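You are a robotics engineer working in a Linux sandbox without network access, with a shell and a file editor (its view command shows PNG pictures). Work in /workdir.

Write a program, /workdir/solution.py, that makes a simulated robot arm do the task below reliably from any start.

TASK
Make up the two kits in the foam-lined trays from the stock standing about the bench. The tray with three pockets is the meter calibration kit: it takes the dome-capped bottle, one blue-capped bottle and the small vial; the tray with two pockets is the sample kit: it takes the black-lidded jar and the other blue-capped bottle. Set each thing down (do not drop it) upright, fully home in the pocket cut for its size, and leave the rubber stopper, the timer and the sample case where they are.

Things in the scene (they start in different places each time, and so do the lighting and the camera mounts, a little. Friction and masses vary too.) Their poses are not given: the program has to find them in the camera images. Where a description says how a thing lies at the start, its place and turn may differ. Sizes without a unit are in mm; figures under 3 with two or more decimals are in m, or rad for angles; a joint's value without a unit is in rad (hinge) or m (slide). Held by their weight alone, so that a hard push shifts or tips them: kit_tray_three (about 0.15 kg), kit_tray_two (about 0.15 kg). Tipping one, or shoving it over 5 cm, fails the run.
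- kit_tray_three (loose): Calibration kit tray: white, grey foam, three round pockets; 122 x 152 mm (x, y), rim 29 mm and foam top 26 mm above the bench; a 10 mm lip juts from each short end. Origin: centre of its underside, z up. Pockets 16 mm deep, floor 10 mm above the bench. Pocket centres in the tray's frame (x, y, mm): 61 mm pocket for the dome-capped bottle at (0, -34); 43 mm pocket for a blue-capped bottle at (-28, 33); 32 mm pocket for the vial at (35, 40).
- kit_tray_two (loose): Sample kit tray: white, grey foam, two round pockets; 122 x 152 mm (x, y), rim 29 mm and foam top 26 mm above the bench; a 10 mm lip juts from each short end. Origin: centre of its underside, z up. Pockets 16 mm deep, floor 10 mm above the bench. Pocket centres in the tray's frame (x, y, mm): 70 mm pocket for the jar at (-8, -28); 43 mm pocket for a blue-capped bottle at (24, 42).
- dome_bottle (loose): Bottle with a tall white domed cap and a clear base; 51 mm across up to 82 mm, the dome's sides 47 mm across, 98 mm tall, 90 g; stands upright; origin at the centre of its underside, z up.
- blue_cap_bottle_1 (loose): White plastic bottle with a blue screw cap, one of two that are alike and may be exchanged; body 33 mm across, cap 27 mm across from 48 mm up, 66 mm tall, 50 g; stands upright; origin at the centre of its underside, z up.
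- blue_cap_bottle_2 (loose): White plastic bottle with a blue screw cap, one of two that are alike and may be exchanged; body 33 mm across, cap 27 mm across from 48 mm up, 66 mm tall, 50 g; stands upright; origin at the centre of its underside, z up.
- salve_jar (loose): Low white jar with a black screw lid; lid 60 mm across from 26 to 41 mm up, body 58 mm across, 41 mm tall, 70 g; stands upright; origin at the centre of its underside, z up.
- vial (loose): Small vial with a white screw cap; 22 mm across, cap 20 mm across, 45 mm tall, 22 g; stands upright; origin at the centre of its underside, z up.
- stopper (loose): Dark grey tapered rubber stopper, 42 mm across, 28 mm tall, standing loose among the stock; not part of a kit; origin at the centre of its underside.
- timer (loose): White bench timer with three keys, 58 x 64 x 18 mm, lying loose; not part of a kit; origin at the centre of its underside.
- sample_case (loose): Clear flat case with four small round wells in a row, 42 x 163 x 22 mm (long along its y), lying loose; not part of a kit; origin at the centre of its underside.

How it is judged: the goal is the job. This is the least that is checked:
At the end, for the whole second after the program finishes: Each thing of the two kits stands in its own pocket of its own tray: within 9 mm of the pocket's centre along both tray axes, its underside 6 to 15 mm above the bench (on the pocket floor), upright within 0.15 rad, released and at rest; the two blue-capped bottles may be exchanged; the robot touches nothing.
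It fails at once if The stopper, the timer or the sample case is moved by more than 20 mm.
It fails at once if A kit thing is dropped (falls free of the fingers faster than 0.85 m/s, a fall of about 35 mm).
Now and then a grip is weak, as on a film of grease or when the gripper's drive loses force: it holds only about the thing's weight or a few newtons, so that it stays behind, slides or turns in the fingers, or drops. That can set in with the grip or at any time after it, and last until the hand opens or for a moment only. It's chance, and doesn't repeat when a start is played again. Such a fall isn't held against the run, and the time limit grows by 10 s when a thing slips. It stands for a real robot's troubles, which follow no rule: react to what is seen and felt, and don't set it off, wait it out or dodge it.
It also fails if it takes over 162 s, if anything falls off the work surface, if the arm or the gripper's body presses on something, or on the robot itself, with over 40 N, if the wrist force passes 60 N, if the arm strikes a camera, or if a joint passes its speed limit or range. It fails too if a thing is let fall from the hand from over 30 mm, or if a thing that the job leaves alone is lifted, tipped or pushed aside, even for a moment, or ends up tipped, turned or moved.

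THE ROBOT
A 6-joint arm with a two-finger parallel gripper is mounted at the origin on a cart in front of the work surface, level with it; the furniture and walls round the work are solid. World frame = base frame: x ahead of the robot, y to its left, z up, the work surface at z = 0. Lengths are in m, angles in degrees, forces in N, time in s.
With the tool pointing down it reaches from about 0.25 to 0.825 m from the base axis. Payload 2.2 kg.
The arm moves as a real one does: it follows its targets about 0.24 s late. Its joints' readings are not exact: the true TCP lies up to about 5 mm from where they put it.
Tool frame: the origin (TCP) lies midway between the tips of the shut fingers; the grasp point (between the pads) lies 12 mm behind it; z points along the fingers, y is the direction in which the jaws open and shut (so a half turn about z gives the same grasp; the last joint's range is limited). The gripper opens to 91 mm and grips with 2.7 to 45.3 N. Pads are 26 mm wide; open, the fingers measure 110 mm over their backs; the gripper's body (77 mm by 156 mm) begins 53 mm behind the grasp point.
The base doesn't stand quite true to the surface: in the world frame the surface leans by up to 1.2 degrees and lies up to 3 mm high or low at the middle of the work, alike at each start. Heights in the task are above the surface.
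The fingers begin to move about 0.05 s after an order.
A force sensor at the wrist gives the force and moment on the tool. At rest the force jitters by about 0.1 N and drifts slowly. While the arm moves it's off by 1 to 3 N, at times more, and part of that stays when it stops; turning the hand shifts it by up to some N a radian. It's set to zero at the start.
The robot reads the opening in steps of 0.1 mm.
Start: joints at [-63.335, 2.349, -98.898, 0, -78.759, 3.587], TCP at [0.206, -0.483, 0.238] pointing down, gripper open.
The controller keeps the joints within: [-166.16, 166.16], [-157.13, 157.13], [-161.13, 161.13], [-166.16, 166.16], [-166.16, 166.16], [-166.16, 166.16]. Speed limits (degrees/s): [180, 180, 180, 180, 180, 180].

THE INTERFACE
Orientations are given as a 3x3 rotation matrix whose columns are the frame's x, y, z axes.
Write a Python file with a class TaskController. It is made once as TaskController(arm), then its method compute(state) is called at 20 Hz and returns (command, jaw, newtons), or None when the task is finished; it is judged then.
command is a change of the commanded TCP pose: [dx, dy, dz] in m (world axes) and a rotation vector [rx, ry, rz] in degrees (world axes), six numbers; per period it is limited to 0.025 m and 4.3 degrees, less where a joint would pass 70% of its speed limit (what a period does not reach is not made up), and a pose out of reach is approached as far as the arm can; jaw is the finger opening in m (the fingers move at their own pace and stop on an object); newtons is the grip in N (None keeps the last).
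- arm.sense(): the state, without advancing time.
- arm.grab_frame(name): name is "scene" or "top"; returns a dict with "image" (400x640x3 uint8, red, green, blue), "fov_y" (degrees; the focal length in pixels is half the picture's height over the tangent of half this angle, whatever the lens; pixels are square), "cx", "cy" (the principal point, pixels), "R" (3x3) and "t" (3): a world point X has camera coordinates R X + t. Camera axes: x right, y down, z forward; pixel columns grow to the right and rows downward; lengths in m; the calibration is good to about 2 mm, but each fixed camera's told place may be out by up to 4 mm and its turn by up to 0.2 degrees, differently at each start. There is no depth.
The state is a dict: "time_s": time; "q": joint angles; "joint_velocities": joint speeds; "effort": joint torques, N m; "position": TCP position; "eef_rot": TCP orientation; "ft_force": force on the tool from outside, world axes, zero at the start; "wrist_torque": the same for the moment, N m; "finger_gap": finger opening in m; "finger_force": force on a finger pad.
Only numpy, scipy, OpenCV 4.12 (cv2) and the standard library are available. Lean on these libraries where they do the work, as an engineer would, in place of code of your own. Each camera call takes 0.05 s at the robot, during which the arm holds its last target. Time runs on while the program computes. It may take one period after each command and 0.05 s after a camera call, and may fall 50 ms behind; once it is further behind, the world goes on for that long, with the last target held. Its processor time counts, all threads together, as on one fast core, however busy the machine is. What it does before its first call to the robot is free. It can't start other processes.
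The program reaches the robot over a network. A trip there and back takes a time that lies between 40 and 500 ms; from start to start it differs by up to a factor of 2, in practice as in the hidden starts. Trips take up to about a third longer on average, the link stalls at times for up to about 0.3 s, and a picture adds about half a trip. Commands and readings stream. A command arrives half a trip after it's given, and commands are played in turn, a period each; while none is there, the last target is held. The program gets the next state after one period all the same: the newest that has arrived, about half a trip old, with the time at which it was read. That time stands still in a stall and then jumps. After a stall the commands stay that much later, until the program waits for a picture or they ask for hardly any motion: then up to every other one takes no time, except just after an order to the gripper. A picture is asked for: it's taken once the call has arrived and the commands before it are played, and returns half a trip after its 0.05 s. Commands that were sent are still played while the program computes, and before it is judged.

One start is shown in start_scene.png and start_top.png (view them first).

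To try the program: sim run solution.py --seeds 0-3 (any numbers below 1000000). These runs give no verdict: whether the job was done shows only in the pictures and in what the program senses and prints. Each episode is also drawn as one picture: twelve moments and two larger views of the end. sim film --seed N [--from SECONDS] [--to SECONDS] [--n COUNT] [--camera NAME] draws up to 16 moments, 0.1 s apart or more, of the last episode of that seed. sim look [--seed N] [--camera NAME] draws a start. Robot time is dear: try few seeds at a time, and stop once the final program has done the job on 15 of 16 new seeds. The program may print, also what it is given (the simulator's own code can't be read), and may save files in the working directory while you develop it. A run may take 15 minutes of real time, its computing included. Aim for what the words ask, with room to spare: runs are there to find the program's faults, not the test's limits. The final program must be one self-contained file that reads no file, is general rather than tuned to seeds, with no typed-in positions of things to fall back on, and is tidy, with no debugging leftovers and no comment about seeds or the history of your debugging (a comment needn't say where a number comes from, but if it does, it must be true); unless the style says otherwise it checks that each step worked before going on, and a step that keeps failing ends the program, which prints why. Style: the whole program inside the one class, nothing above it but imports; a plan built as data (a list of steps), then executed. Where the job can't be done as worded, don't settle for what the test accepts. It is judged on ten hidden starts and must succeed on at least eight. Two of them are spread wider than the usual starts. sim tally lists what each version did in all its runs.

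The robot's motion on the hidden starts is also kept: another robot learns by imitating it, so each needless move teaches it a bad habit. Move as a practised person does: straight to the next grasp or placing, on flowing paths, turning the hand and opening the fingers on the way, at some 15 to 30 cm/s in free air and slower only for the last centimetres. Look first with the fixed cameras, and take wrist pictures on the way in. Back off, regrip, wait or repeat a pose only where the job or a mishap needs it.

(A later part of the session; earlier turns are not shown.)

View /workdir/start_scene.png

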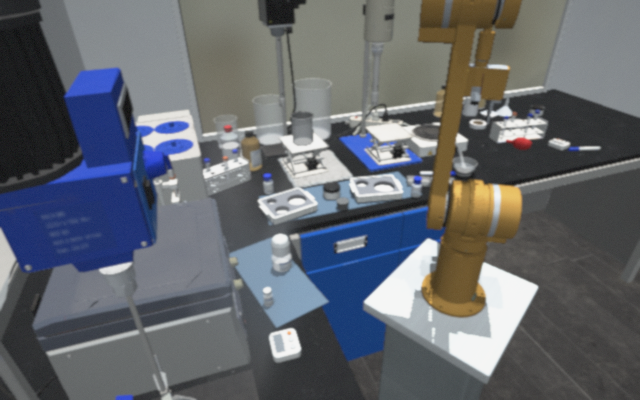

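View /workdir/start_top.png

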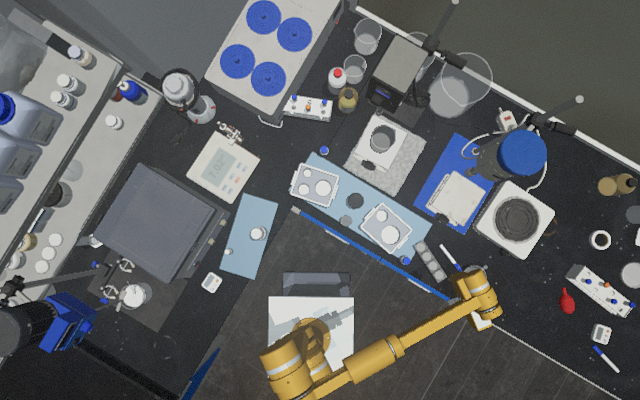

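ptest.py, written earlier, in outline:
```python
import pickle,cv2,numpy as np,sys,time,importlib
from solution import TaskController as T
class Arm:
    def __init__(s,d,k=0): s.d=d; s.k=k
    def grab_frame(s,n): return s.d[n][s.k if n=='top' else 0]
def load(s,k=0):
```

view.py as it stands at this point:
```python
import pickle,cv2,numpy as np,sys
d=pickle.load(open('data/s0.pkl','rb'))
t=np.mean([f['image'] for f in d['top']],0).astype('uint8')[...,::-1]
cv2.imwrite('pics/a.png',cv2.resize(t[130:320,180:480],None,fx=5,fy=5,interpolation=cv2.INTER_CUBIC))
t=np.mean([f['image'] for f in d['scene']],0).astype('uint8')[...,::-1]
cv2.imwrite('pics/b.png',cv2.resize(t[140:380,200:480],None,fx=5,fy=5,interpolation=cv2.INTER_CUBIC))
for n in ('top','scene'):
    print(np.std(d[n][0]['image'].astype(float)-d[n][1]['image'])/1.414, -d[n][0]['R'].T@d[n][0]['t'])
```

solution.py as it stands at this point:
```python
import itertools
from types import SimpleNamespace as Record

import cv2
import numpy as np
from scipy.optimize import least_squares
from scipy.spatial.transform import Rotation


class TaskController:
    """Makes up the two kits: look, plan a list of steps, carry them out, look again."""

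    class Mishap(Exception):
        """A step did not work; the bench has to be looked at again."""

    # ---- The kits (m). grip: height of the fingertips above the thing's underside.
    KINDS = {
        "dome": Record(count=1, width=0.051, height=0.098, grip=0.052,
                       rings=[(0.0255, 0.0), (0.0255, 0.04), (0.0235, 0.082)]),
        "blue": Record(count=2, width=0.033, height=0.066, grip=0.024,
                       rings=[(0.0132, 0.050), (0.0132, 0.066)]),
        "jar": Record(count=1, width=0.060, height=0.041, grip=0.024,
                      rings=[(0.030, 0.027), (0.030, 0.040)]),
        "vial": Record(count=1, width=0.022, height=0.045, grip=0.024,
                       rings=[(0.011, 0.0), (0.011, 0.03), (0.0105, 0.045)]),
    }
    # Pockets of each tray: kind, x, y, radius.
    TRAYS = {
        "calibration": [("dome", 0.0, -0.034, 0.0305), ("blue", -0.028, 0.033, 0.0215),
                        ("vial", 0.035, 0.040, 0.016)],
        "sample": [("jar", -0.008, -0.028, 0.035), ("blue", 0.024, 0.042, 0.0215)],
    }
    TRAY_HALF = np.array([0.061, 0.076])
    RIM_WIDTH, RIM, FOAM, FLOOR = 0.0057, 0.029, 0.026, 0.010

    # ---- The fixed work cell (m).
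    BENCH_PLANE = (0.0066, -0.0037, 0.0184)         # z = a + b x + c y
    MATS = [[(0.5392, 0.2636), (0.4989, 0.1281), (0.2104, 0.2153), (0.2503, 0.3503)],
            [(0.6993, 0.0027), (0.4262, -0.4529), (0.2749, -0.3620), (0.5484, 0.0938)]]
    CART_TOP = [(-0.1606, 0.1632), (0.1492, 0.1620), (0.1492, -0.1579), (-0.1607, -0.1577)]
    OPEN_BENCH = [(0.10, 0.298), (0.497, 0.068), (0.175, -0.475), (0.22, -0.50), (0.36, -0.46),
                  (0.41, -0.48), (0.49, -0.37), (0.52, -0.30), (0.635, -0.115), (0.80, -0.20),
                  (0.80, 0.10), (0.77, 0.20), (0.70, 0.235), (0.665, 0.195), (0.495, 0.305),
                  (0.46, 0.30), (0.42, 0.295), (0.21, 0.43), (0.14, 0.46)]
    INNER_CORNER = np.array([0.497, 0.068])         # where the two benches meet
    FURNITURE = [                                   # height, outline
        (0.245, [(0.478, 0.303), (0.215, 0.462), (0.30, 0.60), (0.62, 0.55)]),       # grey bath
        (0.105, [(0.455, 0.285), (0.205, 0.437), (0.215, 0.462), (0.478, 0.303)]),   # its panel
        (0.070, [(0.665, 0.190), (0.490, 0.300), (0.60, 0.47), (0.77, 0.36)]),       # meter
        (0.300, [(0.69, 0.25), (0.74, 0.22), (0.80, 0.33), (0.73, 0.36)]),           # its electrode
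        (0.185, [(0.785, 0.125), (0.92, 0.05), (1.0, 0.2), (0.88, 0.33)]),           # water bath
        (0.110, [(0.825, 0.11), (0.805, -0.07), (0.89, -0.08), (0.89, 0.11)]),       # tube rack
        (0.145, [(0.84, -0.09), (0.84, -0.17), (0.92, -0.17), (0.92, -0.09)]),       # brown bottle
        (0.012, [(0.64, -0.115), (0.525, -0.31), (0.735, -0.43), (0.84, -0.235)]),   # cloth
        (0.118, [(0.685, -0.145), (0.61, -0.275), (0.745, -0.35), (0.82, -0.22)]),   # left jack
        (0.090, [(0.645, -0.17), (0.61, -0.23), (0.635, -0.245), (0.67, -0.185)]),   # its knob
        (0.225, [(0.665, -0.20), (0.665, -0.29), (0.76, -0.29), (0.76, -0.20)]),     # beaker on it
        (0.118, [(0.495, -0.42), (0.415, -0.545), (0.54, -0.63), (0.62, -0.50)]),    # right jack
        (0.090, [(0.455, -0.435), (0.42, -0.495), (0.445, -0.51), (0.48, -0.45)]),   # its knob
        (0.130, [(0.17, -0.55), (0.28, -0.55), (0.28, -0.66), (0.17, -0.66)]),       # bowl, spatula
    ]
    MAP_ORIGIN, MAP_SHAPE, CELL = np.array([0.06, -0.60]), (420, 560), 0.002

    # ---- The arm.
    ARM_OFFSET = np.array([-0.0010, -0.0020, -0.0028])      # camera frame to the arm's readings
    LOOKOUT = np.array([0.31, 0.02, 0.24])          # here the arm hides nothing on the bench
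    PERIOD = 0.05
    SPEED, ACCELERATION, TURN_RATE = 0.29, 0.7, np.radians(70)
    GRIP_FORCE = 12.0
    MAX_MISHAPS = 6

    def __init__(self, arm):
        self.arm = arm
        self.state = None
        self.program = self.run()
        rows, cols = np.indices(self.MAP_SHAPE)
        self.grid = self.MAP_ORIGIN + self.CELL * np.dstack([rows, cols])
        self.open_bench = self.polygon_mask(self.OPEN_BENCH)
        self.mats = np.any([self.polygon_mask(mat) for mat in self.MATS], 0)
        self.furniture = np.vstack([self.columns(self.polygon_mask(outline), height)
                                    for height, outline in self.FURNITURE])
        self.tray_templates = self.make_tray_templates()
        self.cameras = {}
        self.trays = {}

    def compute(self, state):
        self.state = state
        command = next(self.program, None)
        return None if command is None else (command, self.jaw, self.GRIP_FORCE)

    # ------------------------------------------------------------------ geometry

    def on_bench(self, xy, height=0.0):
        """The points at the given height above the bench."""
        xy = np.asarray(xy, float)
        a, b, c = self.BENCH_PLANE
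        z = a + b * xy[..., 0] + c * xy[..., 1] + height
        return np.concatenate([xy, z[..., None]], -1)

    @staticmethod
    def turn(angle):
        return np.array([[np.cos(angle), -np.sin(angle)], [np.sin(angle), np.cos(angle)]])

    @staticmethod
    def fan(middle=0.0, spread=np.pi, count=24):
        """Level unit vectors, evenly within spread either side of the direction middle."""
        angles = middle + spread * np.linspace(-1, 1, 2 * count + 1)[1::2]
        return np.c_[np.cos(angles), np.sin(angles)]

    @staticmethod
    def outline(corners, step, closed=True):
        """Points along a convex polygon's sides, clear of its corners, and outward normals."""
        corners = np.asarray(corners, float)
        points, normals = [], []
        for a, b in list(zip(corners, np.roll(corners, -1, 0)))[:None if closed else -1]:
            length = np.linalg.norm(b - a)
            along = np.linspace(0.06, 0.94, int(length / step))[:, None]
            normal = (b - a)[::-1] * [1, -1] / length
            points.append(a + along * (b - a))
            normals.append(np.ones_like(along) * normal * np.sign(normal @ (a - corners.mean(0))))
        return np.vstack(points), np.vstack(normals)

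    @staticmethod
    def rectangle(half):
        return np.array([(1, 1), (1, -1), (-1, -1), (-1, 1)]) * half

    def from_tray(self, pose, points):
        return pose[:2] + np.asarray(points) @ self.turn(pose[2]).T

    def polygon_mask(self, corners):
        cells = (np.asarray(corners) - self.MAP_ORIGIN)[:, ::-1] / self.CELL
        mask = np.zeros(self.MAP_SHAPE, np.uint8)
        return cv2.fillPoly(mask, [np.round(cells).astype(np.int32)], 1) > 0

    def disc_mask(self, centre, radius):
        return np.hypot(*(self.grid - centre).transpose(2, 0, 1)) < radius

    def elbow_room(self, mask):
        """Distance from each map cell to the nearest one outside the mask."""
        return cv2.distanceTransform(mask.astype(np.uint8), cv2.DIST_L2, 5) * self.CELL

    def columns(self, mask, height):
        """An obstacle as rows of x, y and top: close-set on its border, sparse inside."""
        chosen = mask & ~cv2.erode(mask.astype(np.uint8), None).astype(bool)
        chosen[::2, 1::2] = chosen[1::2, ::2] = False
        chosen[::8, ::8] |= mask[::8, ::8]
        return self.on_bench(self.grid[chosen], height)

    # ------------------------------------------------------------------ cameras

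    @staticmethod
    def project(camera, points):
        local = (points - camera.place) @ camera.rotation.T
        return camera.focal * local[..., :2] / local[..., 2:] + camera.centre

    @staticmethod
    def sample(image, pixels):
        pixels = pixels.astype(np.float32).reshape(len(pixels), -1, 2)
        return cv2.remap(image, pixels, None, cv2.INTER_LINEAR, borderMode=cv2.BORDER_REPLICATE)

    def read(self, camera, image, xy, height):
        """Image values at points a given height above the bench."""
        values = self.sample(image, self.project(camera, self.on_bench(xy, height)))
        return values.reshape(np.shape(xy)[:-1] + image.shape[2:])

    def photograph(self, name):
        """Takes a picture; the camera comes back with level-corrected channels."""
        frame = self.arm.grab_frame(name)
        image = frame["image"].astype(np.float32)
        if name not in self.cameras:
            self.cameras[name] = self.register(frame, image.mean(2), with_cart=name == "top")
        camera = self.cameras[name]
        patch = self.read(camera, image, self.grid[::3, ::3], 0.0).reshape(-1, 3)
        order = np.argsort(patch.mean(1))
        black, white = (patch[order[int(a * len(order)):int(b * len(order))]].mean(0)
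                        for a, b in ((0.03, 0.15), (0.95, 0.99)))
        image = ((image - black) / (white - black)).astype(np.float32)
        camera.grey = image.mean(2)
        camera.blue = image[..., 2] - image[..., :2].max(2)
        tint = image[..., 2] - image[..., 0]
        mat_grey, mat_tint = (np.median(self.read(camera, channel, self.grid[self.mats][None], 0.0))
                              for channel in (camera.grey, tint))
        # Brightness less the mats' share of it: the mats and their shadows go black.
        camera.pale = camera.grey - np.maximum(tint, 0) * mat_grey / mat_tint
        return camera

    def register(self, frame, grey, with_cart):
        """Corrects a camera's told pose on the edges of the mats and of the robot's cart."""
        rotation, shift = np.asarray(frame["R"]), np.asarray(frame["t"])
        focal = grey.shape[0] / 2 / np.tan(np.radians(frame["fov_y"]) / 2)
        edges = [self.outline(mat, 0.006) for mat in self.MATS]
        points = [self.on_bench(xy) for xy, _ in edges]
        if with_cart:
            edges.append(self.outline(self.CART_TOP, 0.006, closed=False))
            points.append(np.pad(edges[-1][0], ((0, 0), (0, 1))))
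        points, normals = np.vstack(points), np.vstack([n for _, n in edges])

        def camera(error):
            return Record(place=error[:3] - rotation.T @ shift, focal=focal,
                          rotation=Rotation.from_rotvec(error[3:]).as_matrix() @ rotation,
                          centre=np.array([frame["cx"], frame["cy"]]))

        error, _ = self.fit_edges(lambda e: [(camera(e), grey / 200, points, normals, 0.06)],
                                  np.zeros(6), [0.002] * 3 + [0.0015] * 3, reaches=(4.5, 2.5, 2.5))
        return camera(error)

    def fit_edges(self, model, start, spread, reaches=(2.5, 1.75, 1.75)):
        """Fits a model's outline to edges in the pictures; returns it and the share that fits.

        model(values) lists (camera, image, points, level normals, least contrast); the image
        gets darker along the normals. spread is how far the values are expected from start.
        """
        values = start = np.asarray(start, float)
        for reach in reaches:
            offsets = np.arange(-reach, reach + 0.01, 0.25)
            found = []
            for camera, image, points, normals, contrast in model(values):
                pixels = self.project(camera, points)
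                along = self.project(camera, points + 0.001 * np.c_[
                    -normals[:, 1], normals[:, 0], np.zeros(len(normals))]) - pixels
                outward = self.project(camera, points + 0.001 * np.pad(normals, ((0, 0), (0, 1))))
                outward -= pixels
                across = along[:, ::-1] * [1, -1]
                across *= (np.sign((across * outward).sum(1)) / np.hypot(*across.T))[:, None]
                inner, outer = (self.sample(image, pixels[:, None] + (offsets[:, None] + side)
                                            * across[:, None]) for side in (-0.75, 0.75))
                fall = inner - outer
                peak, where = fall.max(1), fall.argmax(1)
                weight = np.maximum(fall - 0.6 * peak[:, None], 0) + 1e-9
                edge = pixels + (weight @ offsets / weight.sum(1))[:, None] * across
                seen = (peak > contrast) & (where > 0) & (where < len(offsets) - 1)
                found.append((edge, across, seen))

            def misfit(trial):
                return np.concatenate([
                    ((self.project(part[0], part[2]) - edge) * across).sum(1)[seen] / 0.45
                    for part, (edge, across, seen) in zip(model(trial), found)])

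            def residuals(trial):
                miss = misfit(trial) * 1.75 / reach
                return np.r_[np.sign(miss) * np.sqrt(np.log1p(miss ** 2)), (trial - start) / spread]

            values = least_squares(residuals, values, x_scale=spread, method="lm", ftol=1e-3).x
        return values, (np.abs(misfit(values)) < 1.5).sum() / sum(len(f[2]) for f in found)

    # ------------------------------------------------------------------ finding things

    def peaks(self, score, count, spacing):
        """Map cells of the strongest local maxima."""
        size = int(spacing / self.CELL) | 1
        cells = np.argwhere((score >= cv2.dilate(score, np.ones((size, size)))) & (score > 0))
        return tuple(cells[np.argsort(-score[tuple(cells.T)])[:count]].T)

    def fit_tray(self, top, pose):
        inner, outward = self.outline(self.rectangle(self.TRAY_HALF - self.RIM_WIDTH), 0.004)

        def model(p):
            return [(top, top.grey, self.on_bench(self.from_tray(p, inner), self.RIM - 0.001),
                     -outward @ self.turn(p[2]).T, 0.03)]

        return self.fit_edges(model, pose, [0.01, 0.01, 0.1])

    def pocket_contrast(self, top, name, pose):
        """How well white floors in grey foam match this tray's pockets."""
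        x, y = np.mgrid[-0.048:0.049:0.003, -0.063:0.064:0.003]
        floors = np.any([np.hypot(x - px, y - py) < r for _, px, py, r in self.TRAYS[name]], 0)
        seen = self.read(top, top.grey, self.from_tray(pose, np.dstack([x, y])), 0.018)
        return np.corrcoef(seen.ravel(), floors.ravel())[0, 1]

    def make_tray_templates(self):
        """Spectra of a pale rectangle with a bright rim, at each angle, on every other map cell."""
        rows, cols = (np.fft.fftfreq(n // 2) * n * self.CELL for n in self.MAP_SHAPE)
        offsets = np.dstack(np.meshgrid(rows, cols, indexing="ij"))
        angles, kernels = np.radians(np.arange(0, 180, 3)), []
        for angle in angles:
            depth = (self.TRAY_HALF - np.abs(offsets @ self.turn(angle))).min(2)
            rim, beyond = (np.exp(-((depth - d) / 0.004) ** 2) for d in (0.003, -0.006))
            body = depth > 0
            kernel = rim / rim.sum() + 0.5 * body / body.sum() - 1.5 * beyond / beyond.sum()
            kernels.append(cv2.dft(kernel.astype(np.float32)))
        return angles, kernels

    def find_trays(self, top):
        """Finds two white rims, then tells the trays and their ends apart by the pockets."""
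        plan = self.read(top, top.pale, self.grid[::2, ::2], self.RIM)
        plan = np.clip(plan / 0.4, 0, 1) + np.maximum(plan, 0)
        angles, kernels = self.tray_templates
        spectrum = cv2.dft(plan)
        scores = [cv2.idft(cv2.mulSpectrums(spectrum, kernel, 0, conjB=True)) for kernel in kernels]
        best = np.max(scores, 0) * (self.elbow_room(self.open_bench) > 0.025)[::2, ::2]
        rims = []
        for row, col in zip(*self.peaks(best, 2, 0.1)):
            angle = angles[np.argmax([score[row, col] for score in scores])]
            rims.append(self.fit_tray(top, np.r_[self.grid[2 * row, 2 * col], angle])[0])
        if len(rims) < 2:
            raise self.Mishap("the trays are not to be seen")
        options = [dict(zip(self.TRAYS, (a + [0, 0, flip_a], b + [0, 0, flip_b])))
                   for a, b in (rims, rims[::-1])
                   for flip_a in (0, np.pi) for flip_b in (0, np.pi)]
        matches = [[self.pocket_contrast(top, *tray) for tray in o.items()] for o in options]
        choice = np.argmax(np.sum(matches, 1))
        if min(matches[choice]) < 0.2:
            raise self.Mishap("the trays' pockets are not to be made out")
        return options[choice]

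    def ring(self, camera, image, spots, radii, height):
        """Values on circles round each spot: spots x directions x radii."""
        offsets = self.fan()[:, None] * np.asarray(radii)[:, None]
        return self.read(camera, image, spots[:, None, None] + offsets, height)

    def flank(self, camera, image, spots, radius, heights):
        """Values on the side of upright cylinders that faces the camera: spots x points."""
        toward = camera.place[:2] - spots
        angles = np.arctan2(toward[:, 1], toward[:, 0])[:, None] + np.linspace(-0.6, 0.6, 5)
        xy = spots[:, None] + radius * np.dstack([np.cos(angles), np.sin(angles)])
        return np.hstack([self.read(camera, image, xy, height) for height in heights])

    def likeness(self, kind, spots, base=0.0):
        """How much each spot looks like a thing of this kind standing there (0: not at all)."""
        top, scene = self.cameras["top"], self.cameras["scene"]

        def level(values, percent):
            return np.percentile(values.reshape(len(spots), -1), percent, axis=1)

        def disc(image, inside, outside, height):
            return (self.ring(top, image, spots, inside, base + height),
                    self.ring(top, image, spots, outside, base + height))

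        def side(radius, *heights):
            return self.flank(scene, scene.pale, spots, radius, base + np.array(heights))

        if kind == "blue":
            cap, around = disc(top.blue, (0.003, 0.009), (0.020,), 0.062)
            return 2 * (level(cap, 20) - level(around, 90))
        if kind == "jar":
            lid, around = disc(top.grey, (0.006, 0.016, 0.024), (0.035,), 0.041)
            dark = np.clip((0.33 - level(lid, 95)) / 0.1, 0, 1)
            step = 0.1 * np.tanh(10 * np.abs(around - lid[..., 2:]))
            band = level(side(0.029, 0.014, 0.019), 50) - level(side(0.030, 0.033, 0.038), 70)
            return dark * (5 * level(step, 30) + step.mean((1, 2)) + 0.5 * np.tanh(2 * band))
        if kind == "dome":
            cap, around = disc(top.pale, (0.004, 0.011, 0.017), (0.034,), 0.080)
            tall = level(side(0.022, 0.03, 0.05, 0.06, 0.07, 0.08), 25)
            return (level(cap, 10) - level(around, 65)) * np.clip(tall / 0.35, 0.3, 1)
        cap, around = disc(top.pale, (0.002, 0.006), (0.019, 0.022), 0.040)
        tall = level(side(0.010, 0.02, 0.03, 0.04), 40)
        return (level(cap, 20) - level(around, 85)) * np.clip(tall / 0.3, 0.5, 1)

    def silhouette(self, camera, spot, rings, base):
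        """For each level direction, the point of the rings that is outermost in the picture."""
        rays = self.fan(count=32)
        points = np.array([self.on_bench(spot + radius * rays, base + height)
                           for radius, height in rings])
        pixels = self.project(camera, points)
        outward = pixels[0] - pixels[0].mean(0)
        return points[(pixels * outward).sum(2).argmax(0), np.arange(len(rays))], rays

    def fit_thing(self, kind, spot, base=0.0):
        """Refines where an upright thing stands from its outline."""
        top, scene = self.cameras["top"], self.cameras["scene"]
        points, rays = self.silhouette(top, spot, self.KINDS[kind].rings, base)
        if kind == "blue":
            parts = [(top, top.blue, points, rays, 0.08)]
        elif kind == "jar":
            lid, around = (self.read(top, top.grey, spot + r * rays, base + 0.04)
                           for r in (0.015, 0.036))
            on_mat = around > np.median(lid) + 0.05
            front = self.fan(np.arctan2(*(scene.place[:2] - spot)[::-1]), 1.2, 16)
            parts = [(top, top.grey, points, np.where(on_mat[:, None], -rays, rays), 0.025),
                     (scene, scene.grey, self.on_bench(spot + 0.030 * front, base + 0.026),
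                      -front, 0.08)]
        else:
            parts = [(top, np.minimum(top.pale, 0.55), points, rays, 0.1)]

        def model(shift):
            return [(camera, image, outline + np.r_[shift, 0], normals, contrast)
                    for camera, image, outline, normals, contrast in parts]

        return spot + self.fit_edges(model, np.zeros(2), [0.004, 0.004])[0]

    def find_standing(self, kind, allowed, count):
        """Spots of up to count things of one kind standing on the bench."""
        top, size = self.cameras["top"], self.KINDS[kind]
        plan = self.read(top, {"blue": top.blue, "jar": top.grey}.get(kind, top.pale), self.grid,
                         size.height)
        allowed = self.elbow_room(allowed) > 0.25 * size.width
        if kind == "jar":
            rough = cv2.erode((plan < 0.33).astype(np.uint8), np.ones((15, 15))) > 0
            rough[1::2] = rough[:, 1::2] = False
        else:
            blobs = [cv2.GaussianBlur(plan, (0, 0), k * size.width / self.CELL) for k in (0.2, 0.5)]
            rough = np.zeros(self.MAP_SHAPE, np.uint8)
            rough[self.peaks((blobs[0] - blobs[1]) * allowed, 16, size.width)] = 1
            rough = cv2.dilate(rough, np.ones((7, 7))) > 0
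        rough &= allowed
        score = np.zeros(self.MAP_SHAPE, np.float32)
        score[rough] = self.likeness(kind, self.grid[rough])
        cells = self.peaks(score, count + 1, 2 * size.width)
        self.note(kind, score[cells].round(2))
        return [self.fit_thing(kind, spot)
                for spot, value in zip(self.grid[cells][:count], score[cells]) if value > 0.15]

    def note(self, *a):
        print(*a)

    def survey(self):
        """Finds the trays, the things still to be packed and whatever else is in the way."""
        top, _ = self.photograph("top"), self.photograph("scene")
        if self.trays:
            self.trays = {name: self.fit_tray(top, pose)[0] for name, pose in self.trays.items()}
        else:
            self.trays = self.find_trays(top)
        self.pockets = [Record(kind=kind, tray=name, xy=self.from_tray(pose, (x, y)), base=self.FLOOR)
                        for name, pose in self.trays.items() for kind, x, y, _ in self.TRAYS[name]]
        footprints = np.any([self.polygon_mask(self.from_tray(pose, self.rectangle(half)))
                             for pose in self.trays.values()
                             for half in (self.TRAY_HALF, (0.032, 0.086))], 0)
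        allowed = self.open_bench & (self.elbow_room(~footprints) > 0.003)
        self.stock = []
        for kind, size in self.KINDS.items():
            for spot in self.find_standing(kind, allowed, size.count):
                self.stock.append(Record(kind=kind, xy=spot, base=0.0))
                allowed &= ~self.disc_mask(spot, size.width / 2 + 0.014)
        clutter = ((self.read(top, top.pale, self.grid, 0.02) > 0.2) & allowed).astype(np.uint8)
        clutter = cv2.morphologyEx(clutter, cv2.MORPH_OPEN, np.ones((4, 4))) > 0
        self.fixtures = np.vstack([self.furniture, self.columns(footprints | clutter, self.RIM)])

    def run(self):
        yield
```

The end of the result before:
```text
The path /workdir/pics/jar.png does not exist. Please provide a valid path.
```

```bash
cd /workdir; sed -i 's/self.grid\[self.mats\]\[None\]/self.grid[self.mats][::9]/' solution.py
cat > t4.py <<'E'
from ptest import *
r={'dome':[],'jar':[]}
for s in range(24):
    c=load(s); c.survey()
    for kind in r:
        x=[t for t in c.stock if t.kind==kind][0]
        r[kind].append(np.hstack([crop(c,'top',x.xy,RG[kind],13,9),crop(c,'scene',x.xy,RG[kind],13,9)]))
for kind in r: cv2.imwrite('pics/%s.png'%kind,np.vstack([np.hstack(r[kind][i:i+4]) for i in range(0,24,4)]))
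E
OMP_NUM_THREADS=1 python3 ptest.py 0 24; python3 t4.py
```

View /workdir/pics/dome.png

View /workdir/pics/jar.png

```text
0 0.77 5 [0.85, 0.93] dome [0.9  0.43] blue [1.24 1.19 0.01] jar [0.98 0.58] vial [0.98 0.07]
1 0.76 5 [0.82, 0.91] dome [0.86 0.46] blue [1.32 1.24 0.  ] jar [1.03 0.61] vial [0.93 0.  ]
2 0.87 5 [0.7, 0.85] dome [0.85 0.6 ] blue [1.24 1.23 0.01] jar [1.05 0.61] vial [0.99 0.01]
3 0.94 5 [0.82, 0.84] dome [0.87 0.37] blue [1.23 1.21 0.01] jar [0.84 0.67] vial [1.02 0.01]
4 0.87 5 [0.86, 0.89] dome [0.96 0.36] blue [1.27 1.23 0.01] jar [0.95 0.59] vial [0.94 0.01]
5 0.95 5 [0.75, 0.85] dome [0.97 0.24] blue [1.33 1.32 0.  ] jar [0.84 0.6 ] vial [0.95 0.05]
6 0.99 5 [0.82, 0.85] dome [0.82 0.36] blue [1.29 1.21 0.02] jar [0.84 0.6 ] vial [0.96 0.  ]
7 1.53 5 [0.87, 0.93] dome [0.89 0.33] blue [1.41 1.31 0.  ] jar [0.94 0.61] vial [0.56 0.03]
8 0.82 4 [0.74, 0.8] dome [0.87 0.31] blue [1.4  1.32 0.  ] jar [1.   0.72] vial [0.05 0.01]
9 1.61 4 [0.67, 0.65] dome [0.86 0.4 ] blue [1.4  1.27 0.01] jar [1.   0.63] vial [0.01 0.01]
10 0.85 5 [0.9, 0.81] dome [0.91 0.32] blue [1.26 1.19 0.  ] jar [1.02 0.59] vial [1.08 0.01]
11 0.77 5 [0.78, 0.86] dome [0.86 0.53] blue [1.34 1.2  0.  ] jar [1.04 0.62] vial [0.98 0.01]
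12 0.69 4 [0.89, 0.93] dome [0.98 0.2 ] blue [1.41 1.4  0.  ] jar [0.97 0.6 ] vial [0.01 0.  ]
13 0.70 5 [0.9, 0.93] dome [0.89 0.25] blue [1.31 1.21 0.01] jar [0.94 0.55] vial [0.95]
14 0.69 5 [0.77, 0.91] dome [0.87 0.44] blue [1.23 1.16 0.01] jar [1.   0.57] vial [0.94 0.01]
15 0.69 5 [0.77, 0.61] dome [1.1  0.17] blue [1.32 1.24 0.  ] jar [0.87 0.62] vial [0.94 0.01]
16 0.67 5 [0.8, 0.83] dome [0.94 0.17] blue [1.44 1.41 0.01] jar [0.99 0.86] vial [1.   0.01]
17 0.67 5 [0.88, 0.92] dome [0.74 0.45] blue [1.37 1.21 0.  ] jar [1.02 0.57] vial [0.97]
18 0.75 5 [0.9, 0.9] dome [0.9  0.43] blue [1.28 1.2  0.  ] jar [1.03 0.69] vial [0.98 0.02]
19 0.88 5 [0.83, 0.93] dome [0.85 0.39] blue [1.32 1.23 0.02] jar [1.   0.58] vial [0.93 0.03]
20 0.80 5 [0.64, 0.7] dome [0.88 0.27] blue [1.2  1.17 0.01] jar [0.95 0.63] vial [0.89 0.19]
21 0.96 5 [0.86, 0.79] dome [0.88 0.4 ] blue [1.34 1.3  0.  ] jar [0.97 0.61] vial [0.9 0. ]
22 0.69 4 [0.89, 0.87] dome [0.93 0.27] blue [1.41 1.28 0.  ] jar [0.99 0.61] vial [0.01 0.  ]
23 0.71 5 [0.55, 0.63] dome [0.81 0.2 ] blue [1.23 1.17] jar [1.04 0.64] vial [1.05 0.  ]
```

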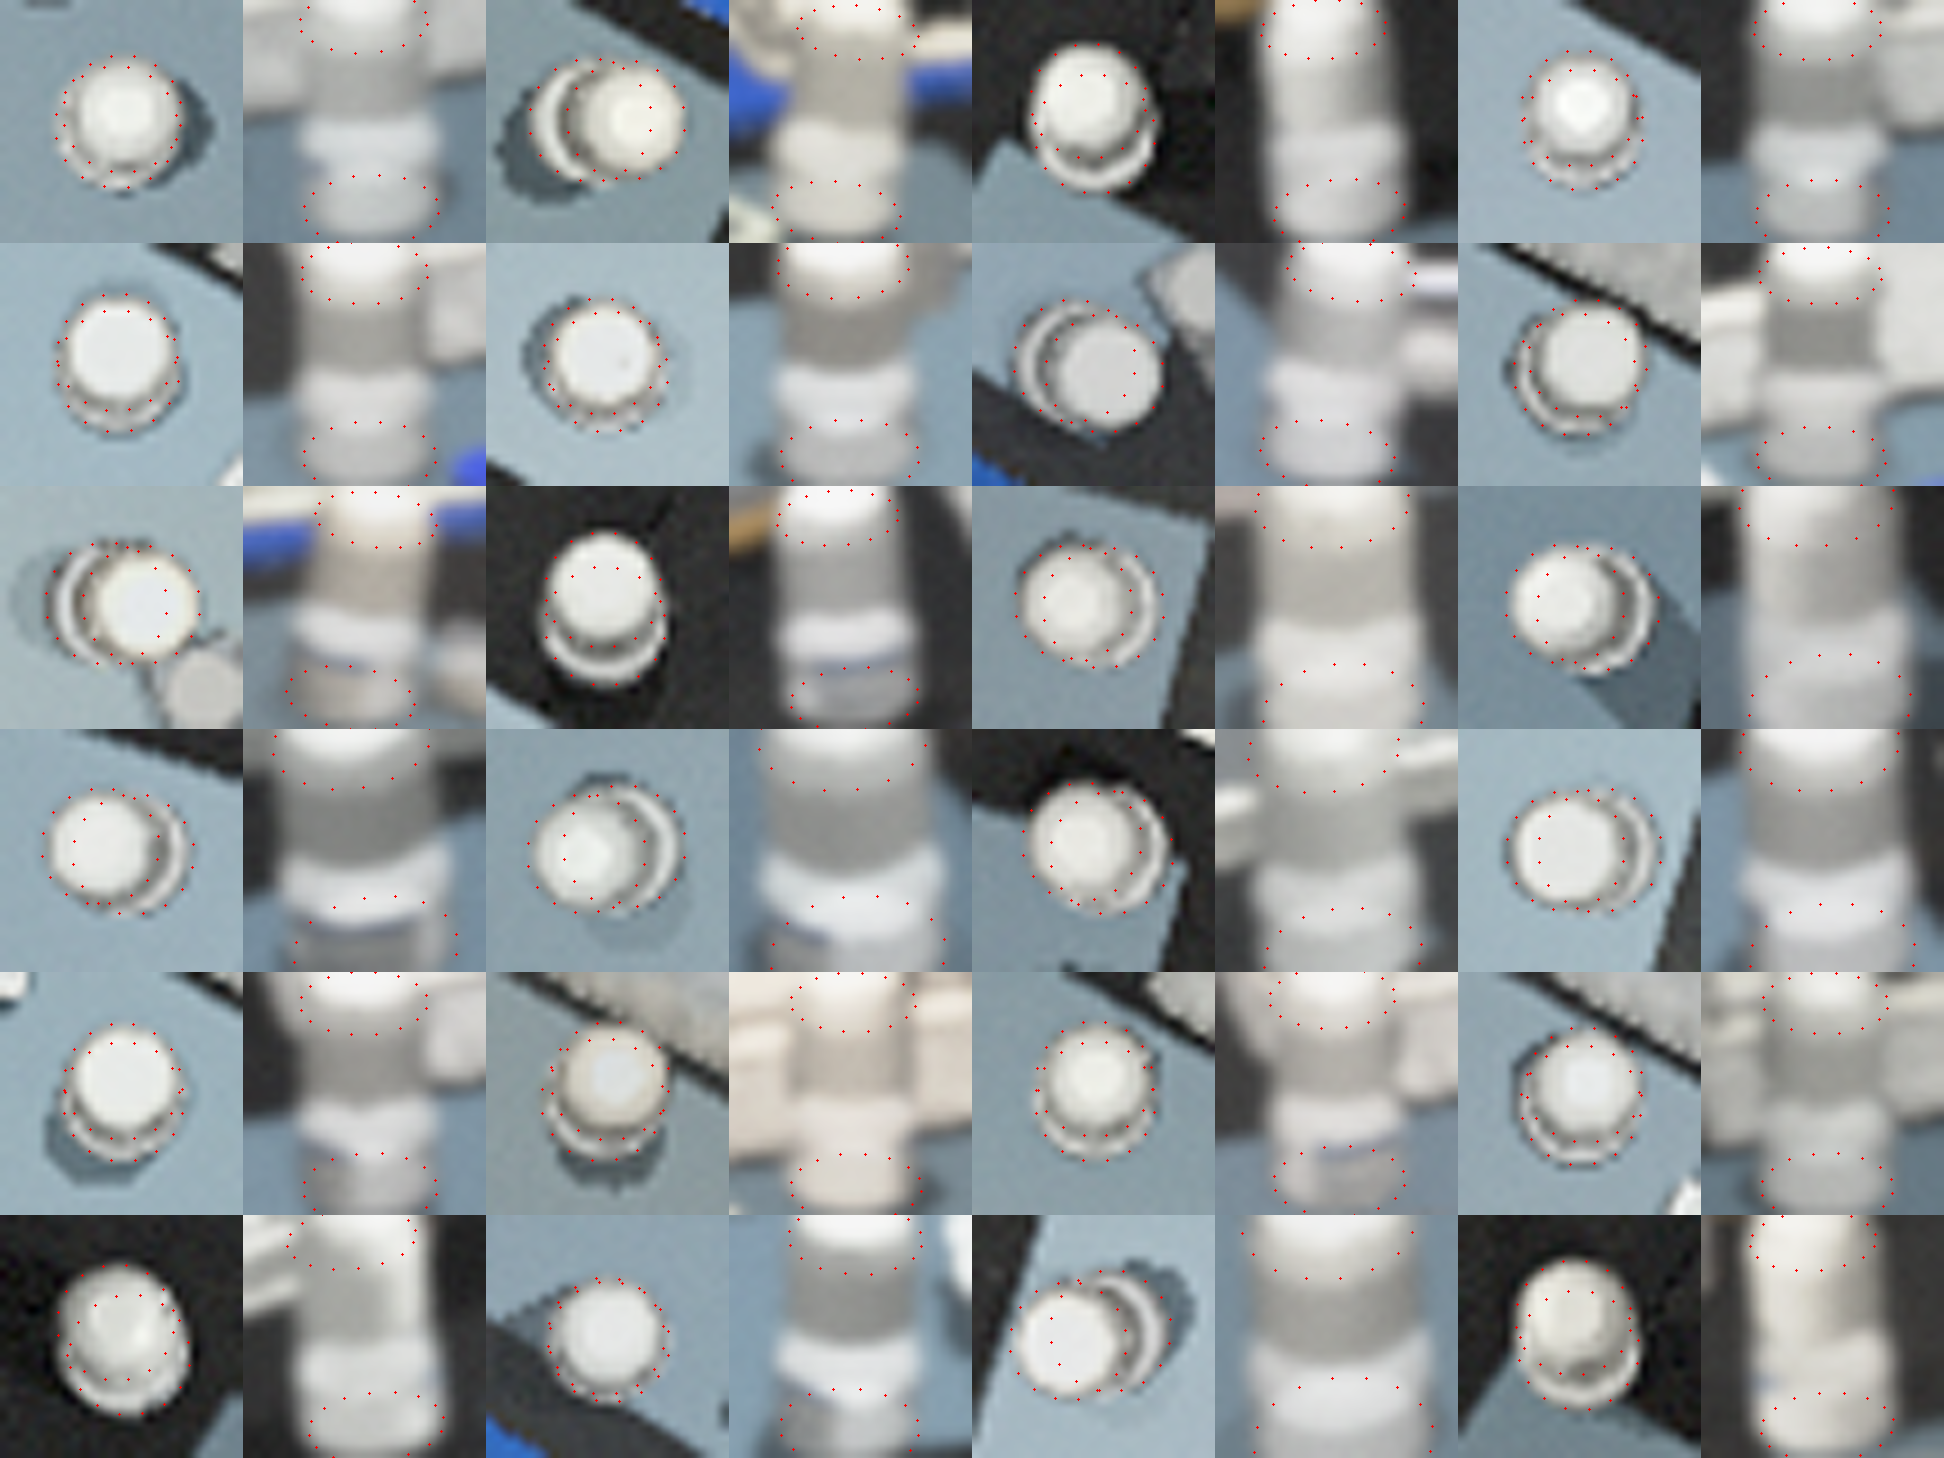

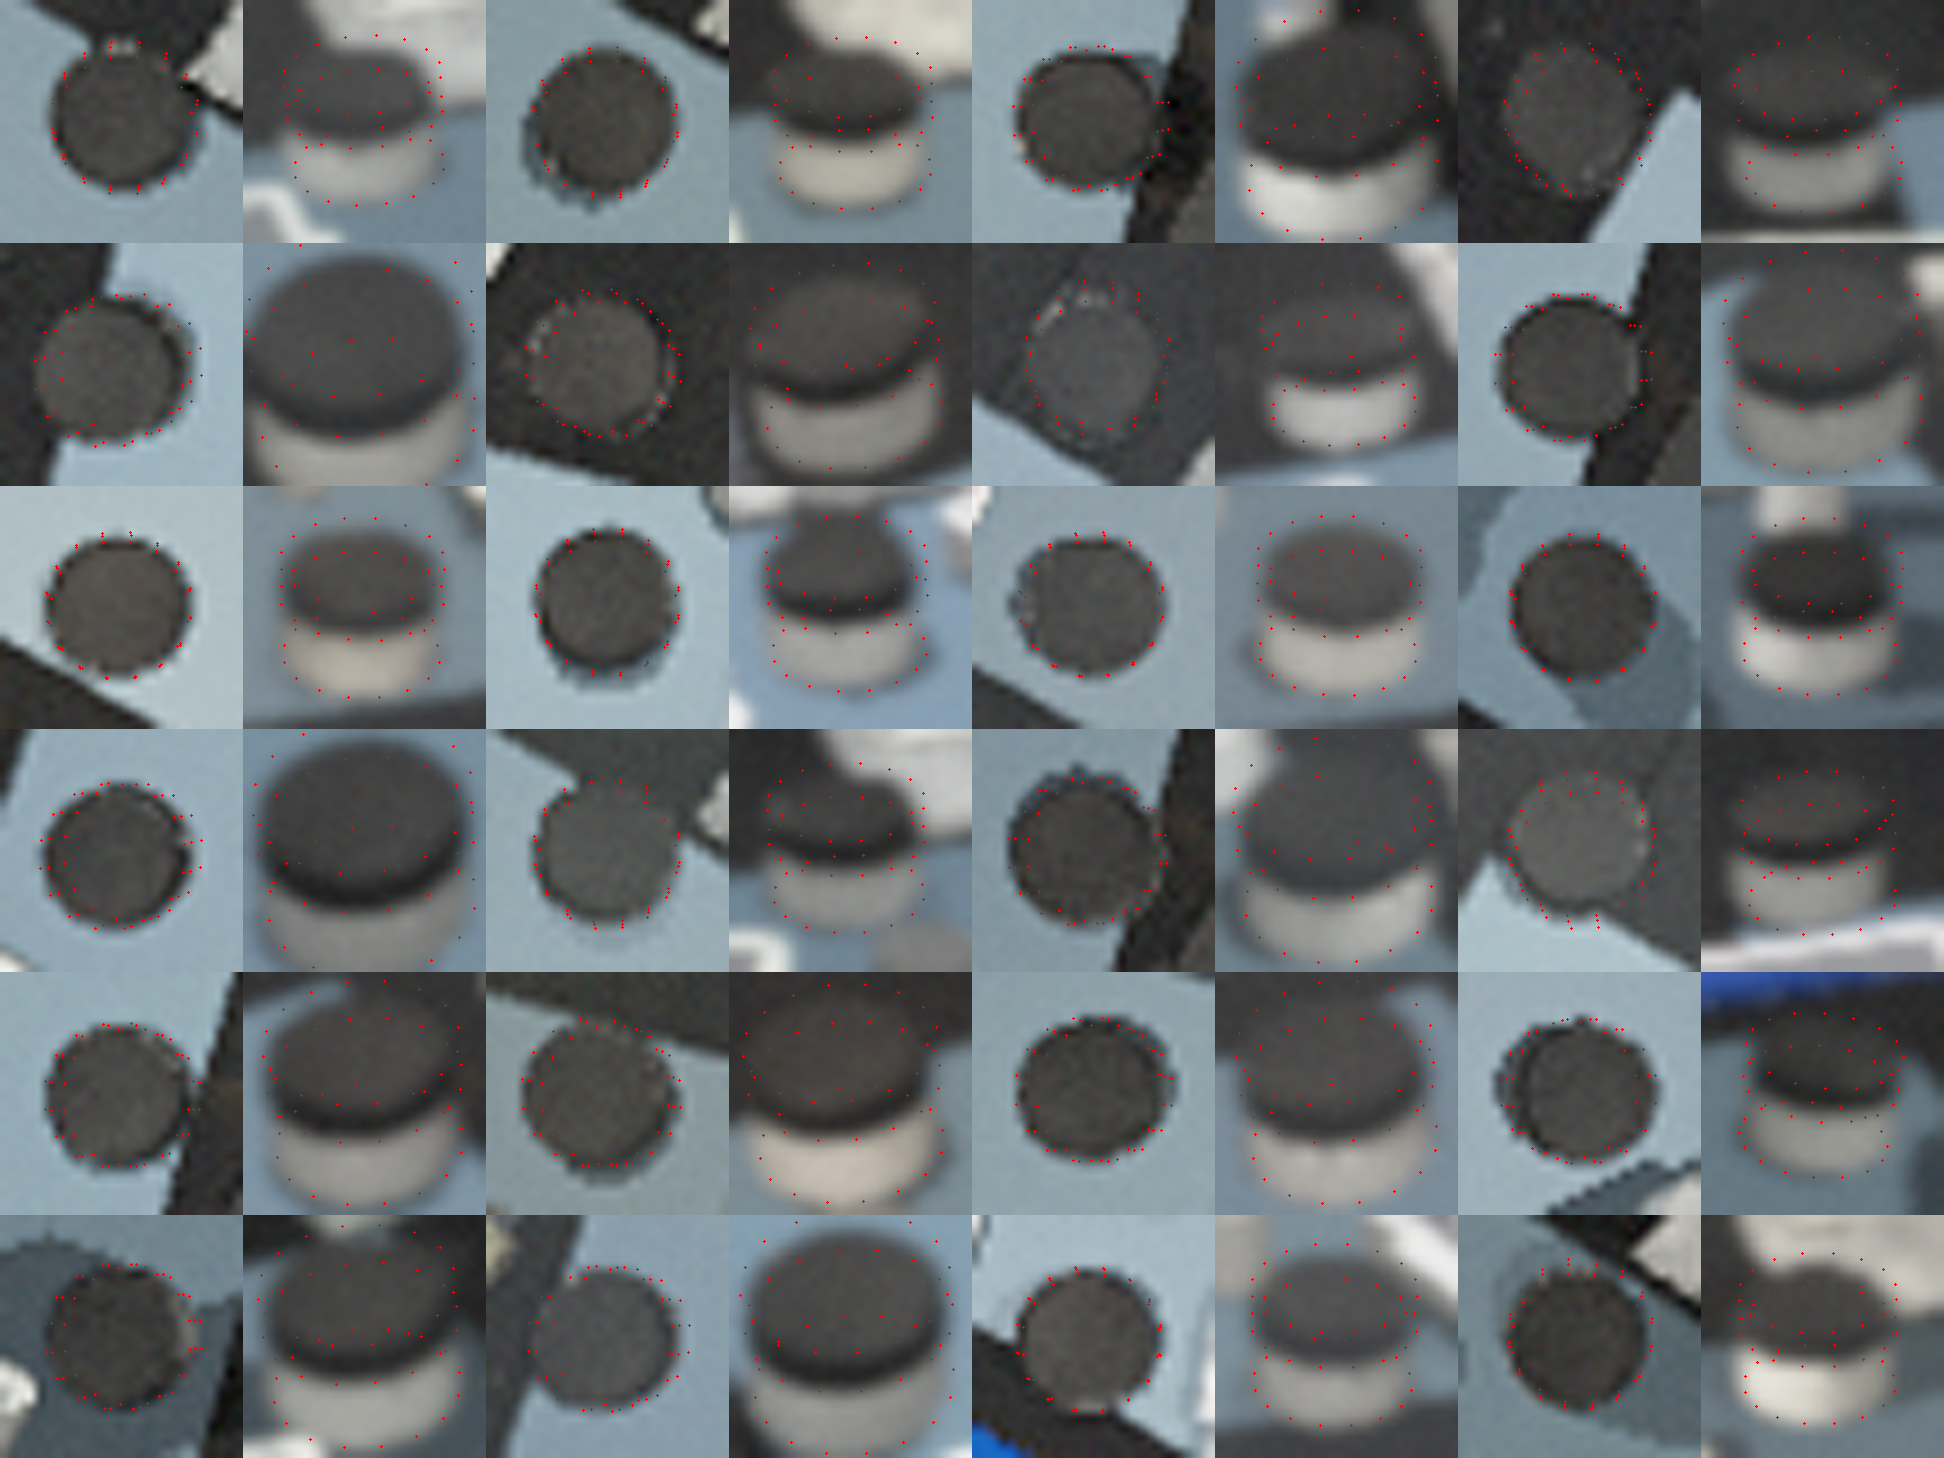

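```bash
cd /workdir; python3 - <<'E'
s=open('solution.py').read()
s=s.replace("camera.pale = camera.grey - np.maximum(tint, 0) * mat_grey / mat_tint","camera.pale = np.maximum(camera.grey - np.maximum(tint, 0) * mat_grey / mat_tint, 0)")
s=s.replace("np.clip(plan / 0.4, 0, 1) + np.maximum(plan, 0)","np.minimum(plan / 0.4, 1) + plan")
s=s.replace("rings=[(0.030, 0.027), (0.030, 0.040)]","rings=[(0.029, 0.030), (0.029, 0.040)]").replace("spot + 0.030 * front, base + 0.026","spot + 0.029 * front, base + 0.0265")
s=s.replace("* allowed, 16, size.width)","* allowed, 24, size.width)")
s=s.replace("np.maximum(fall - 0.6","np.maximum(fall - 0.6")
open('solution.py','w').write(s)
E
cat > t5.py <<'E'
from ptest import *
r=[]
for s in range(24):
    c=load(s); c.survey(); t=c.cameras['top']; im=c.arm.grab_frame('top')['image'][...,::-1]
    if len(c.stock)<5: print(s,c.notes)
    for n,p in c.trays.items():
        x,y=np.mgrid[-.07:.07:.0006,-.09:.09:.0006]
        o=c.read(t,np.ascontiguousarray(im),c.from_tray(p,np.dstack([x,y])),.022).copy()
        for _,px,py,rr in c.TRAYS[n]: cv2.circle(o,(int((py+.09)/.0006*16),int((px+.07)/.0006*16)),int(rr/.0006*16),(0,0,255),1,cv2.LINE_AA,4)
        cv2.rectangle(o,(int((.09-.076)/.0006),int((.07-.061)/.0006)),(int((.09+.076)/.0006),int((.07+.061)/.0006)),(0,0,255)); r.append(o)
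cv2.imwrite('pics/a.png',np.vstack([np.hstack(r[i:i+6]) for i in range(0,48,6)]))
E
python3 t5.py
```

View /workdir/pics/a.png

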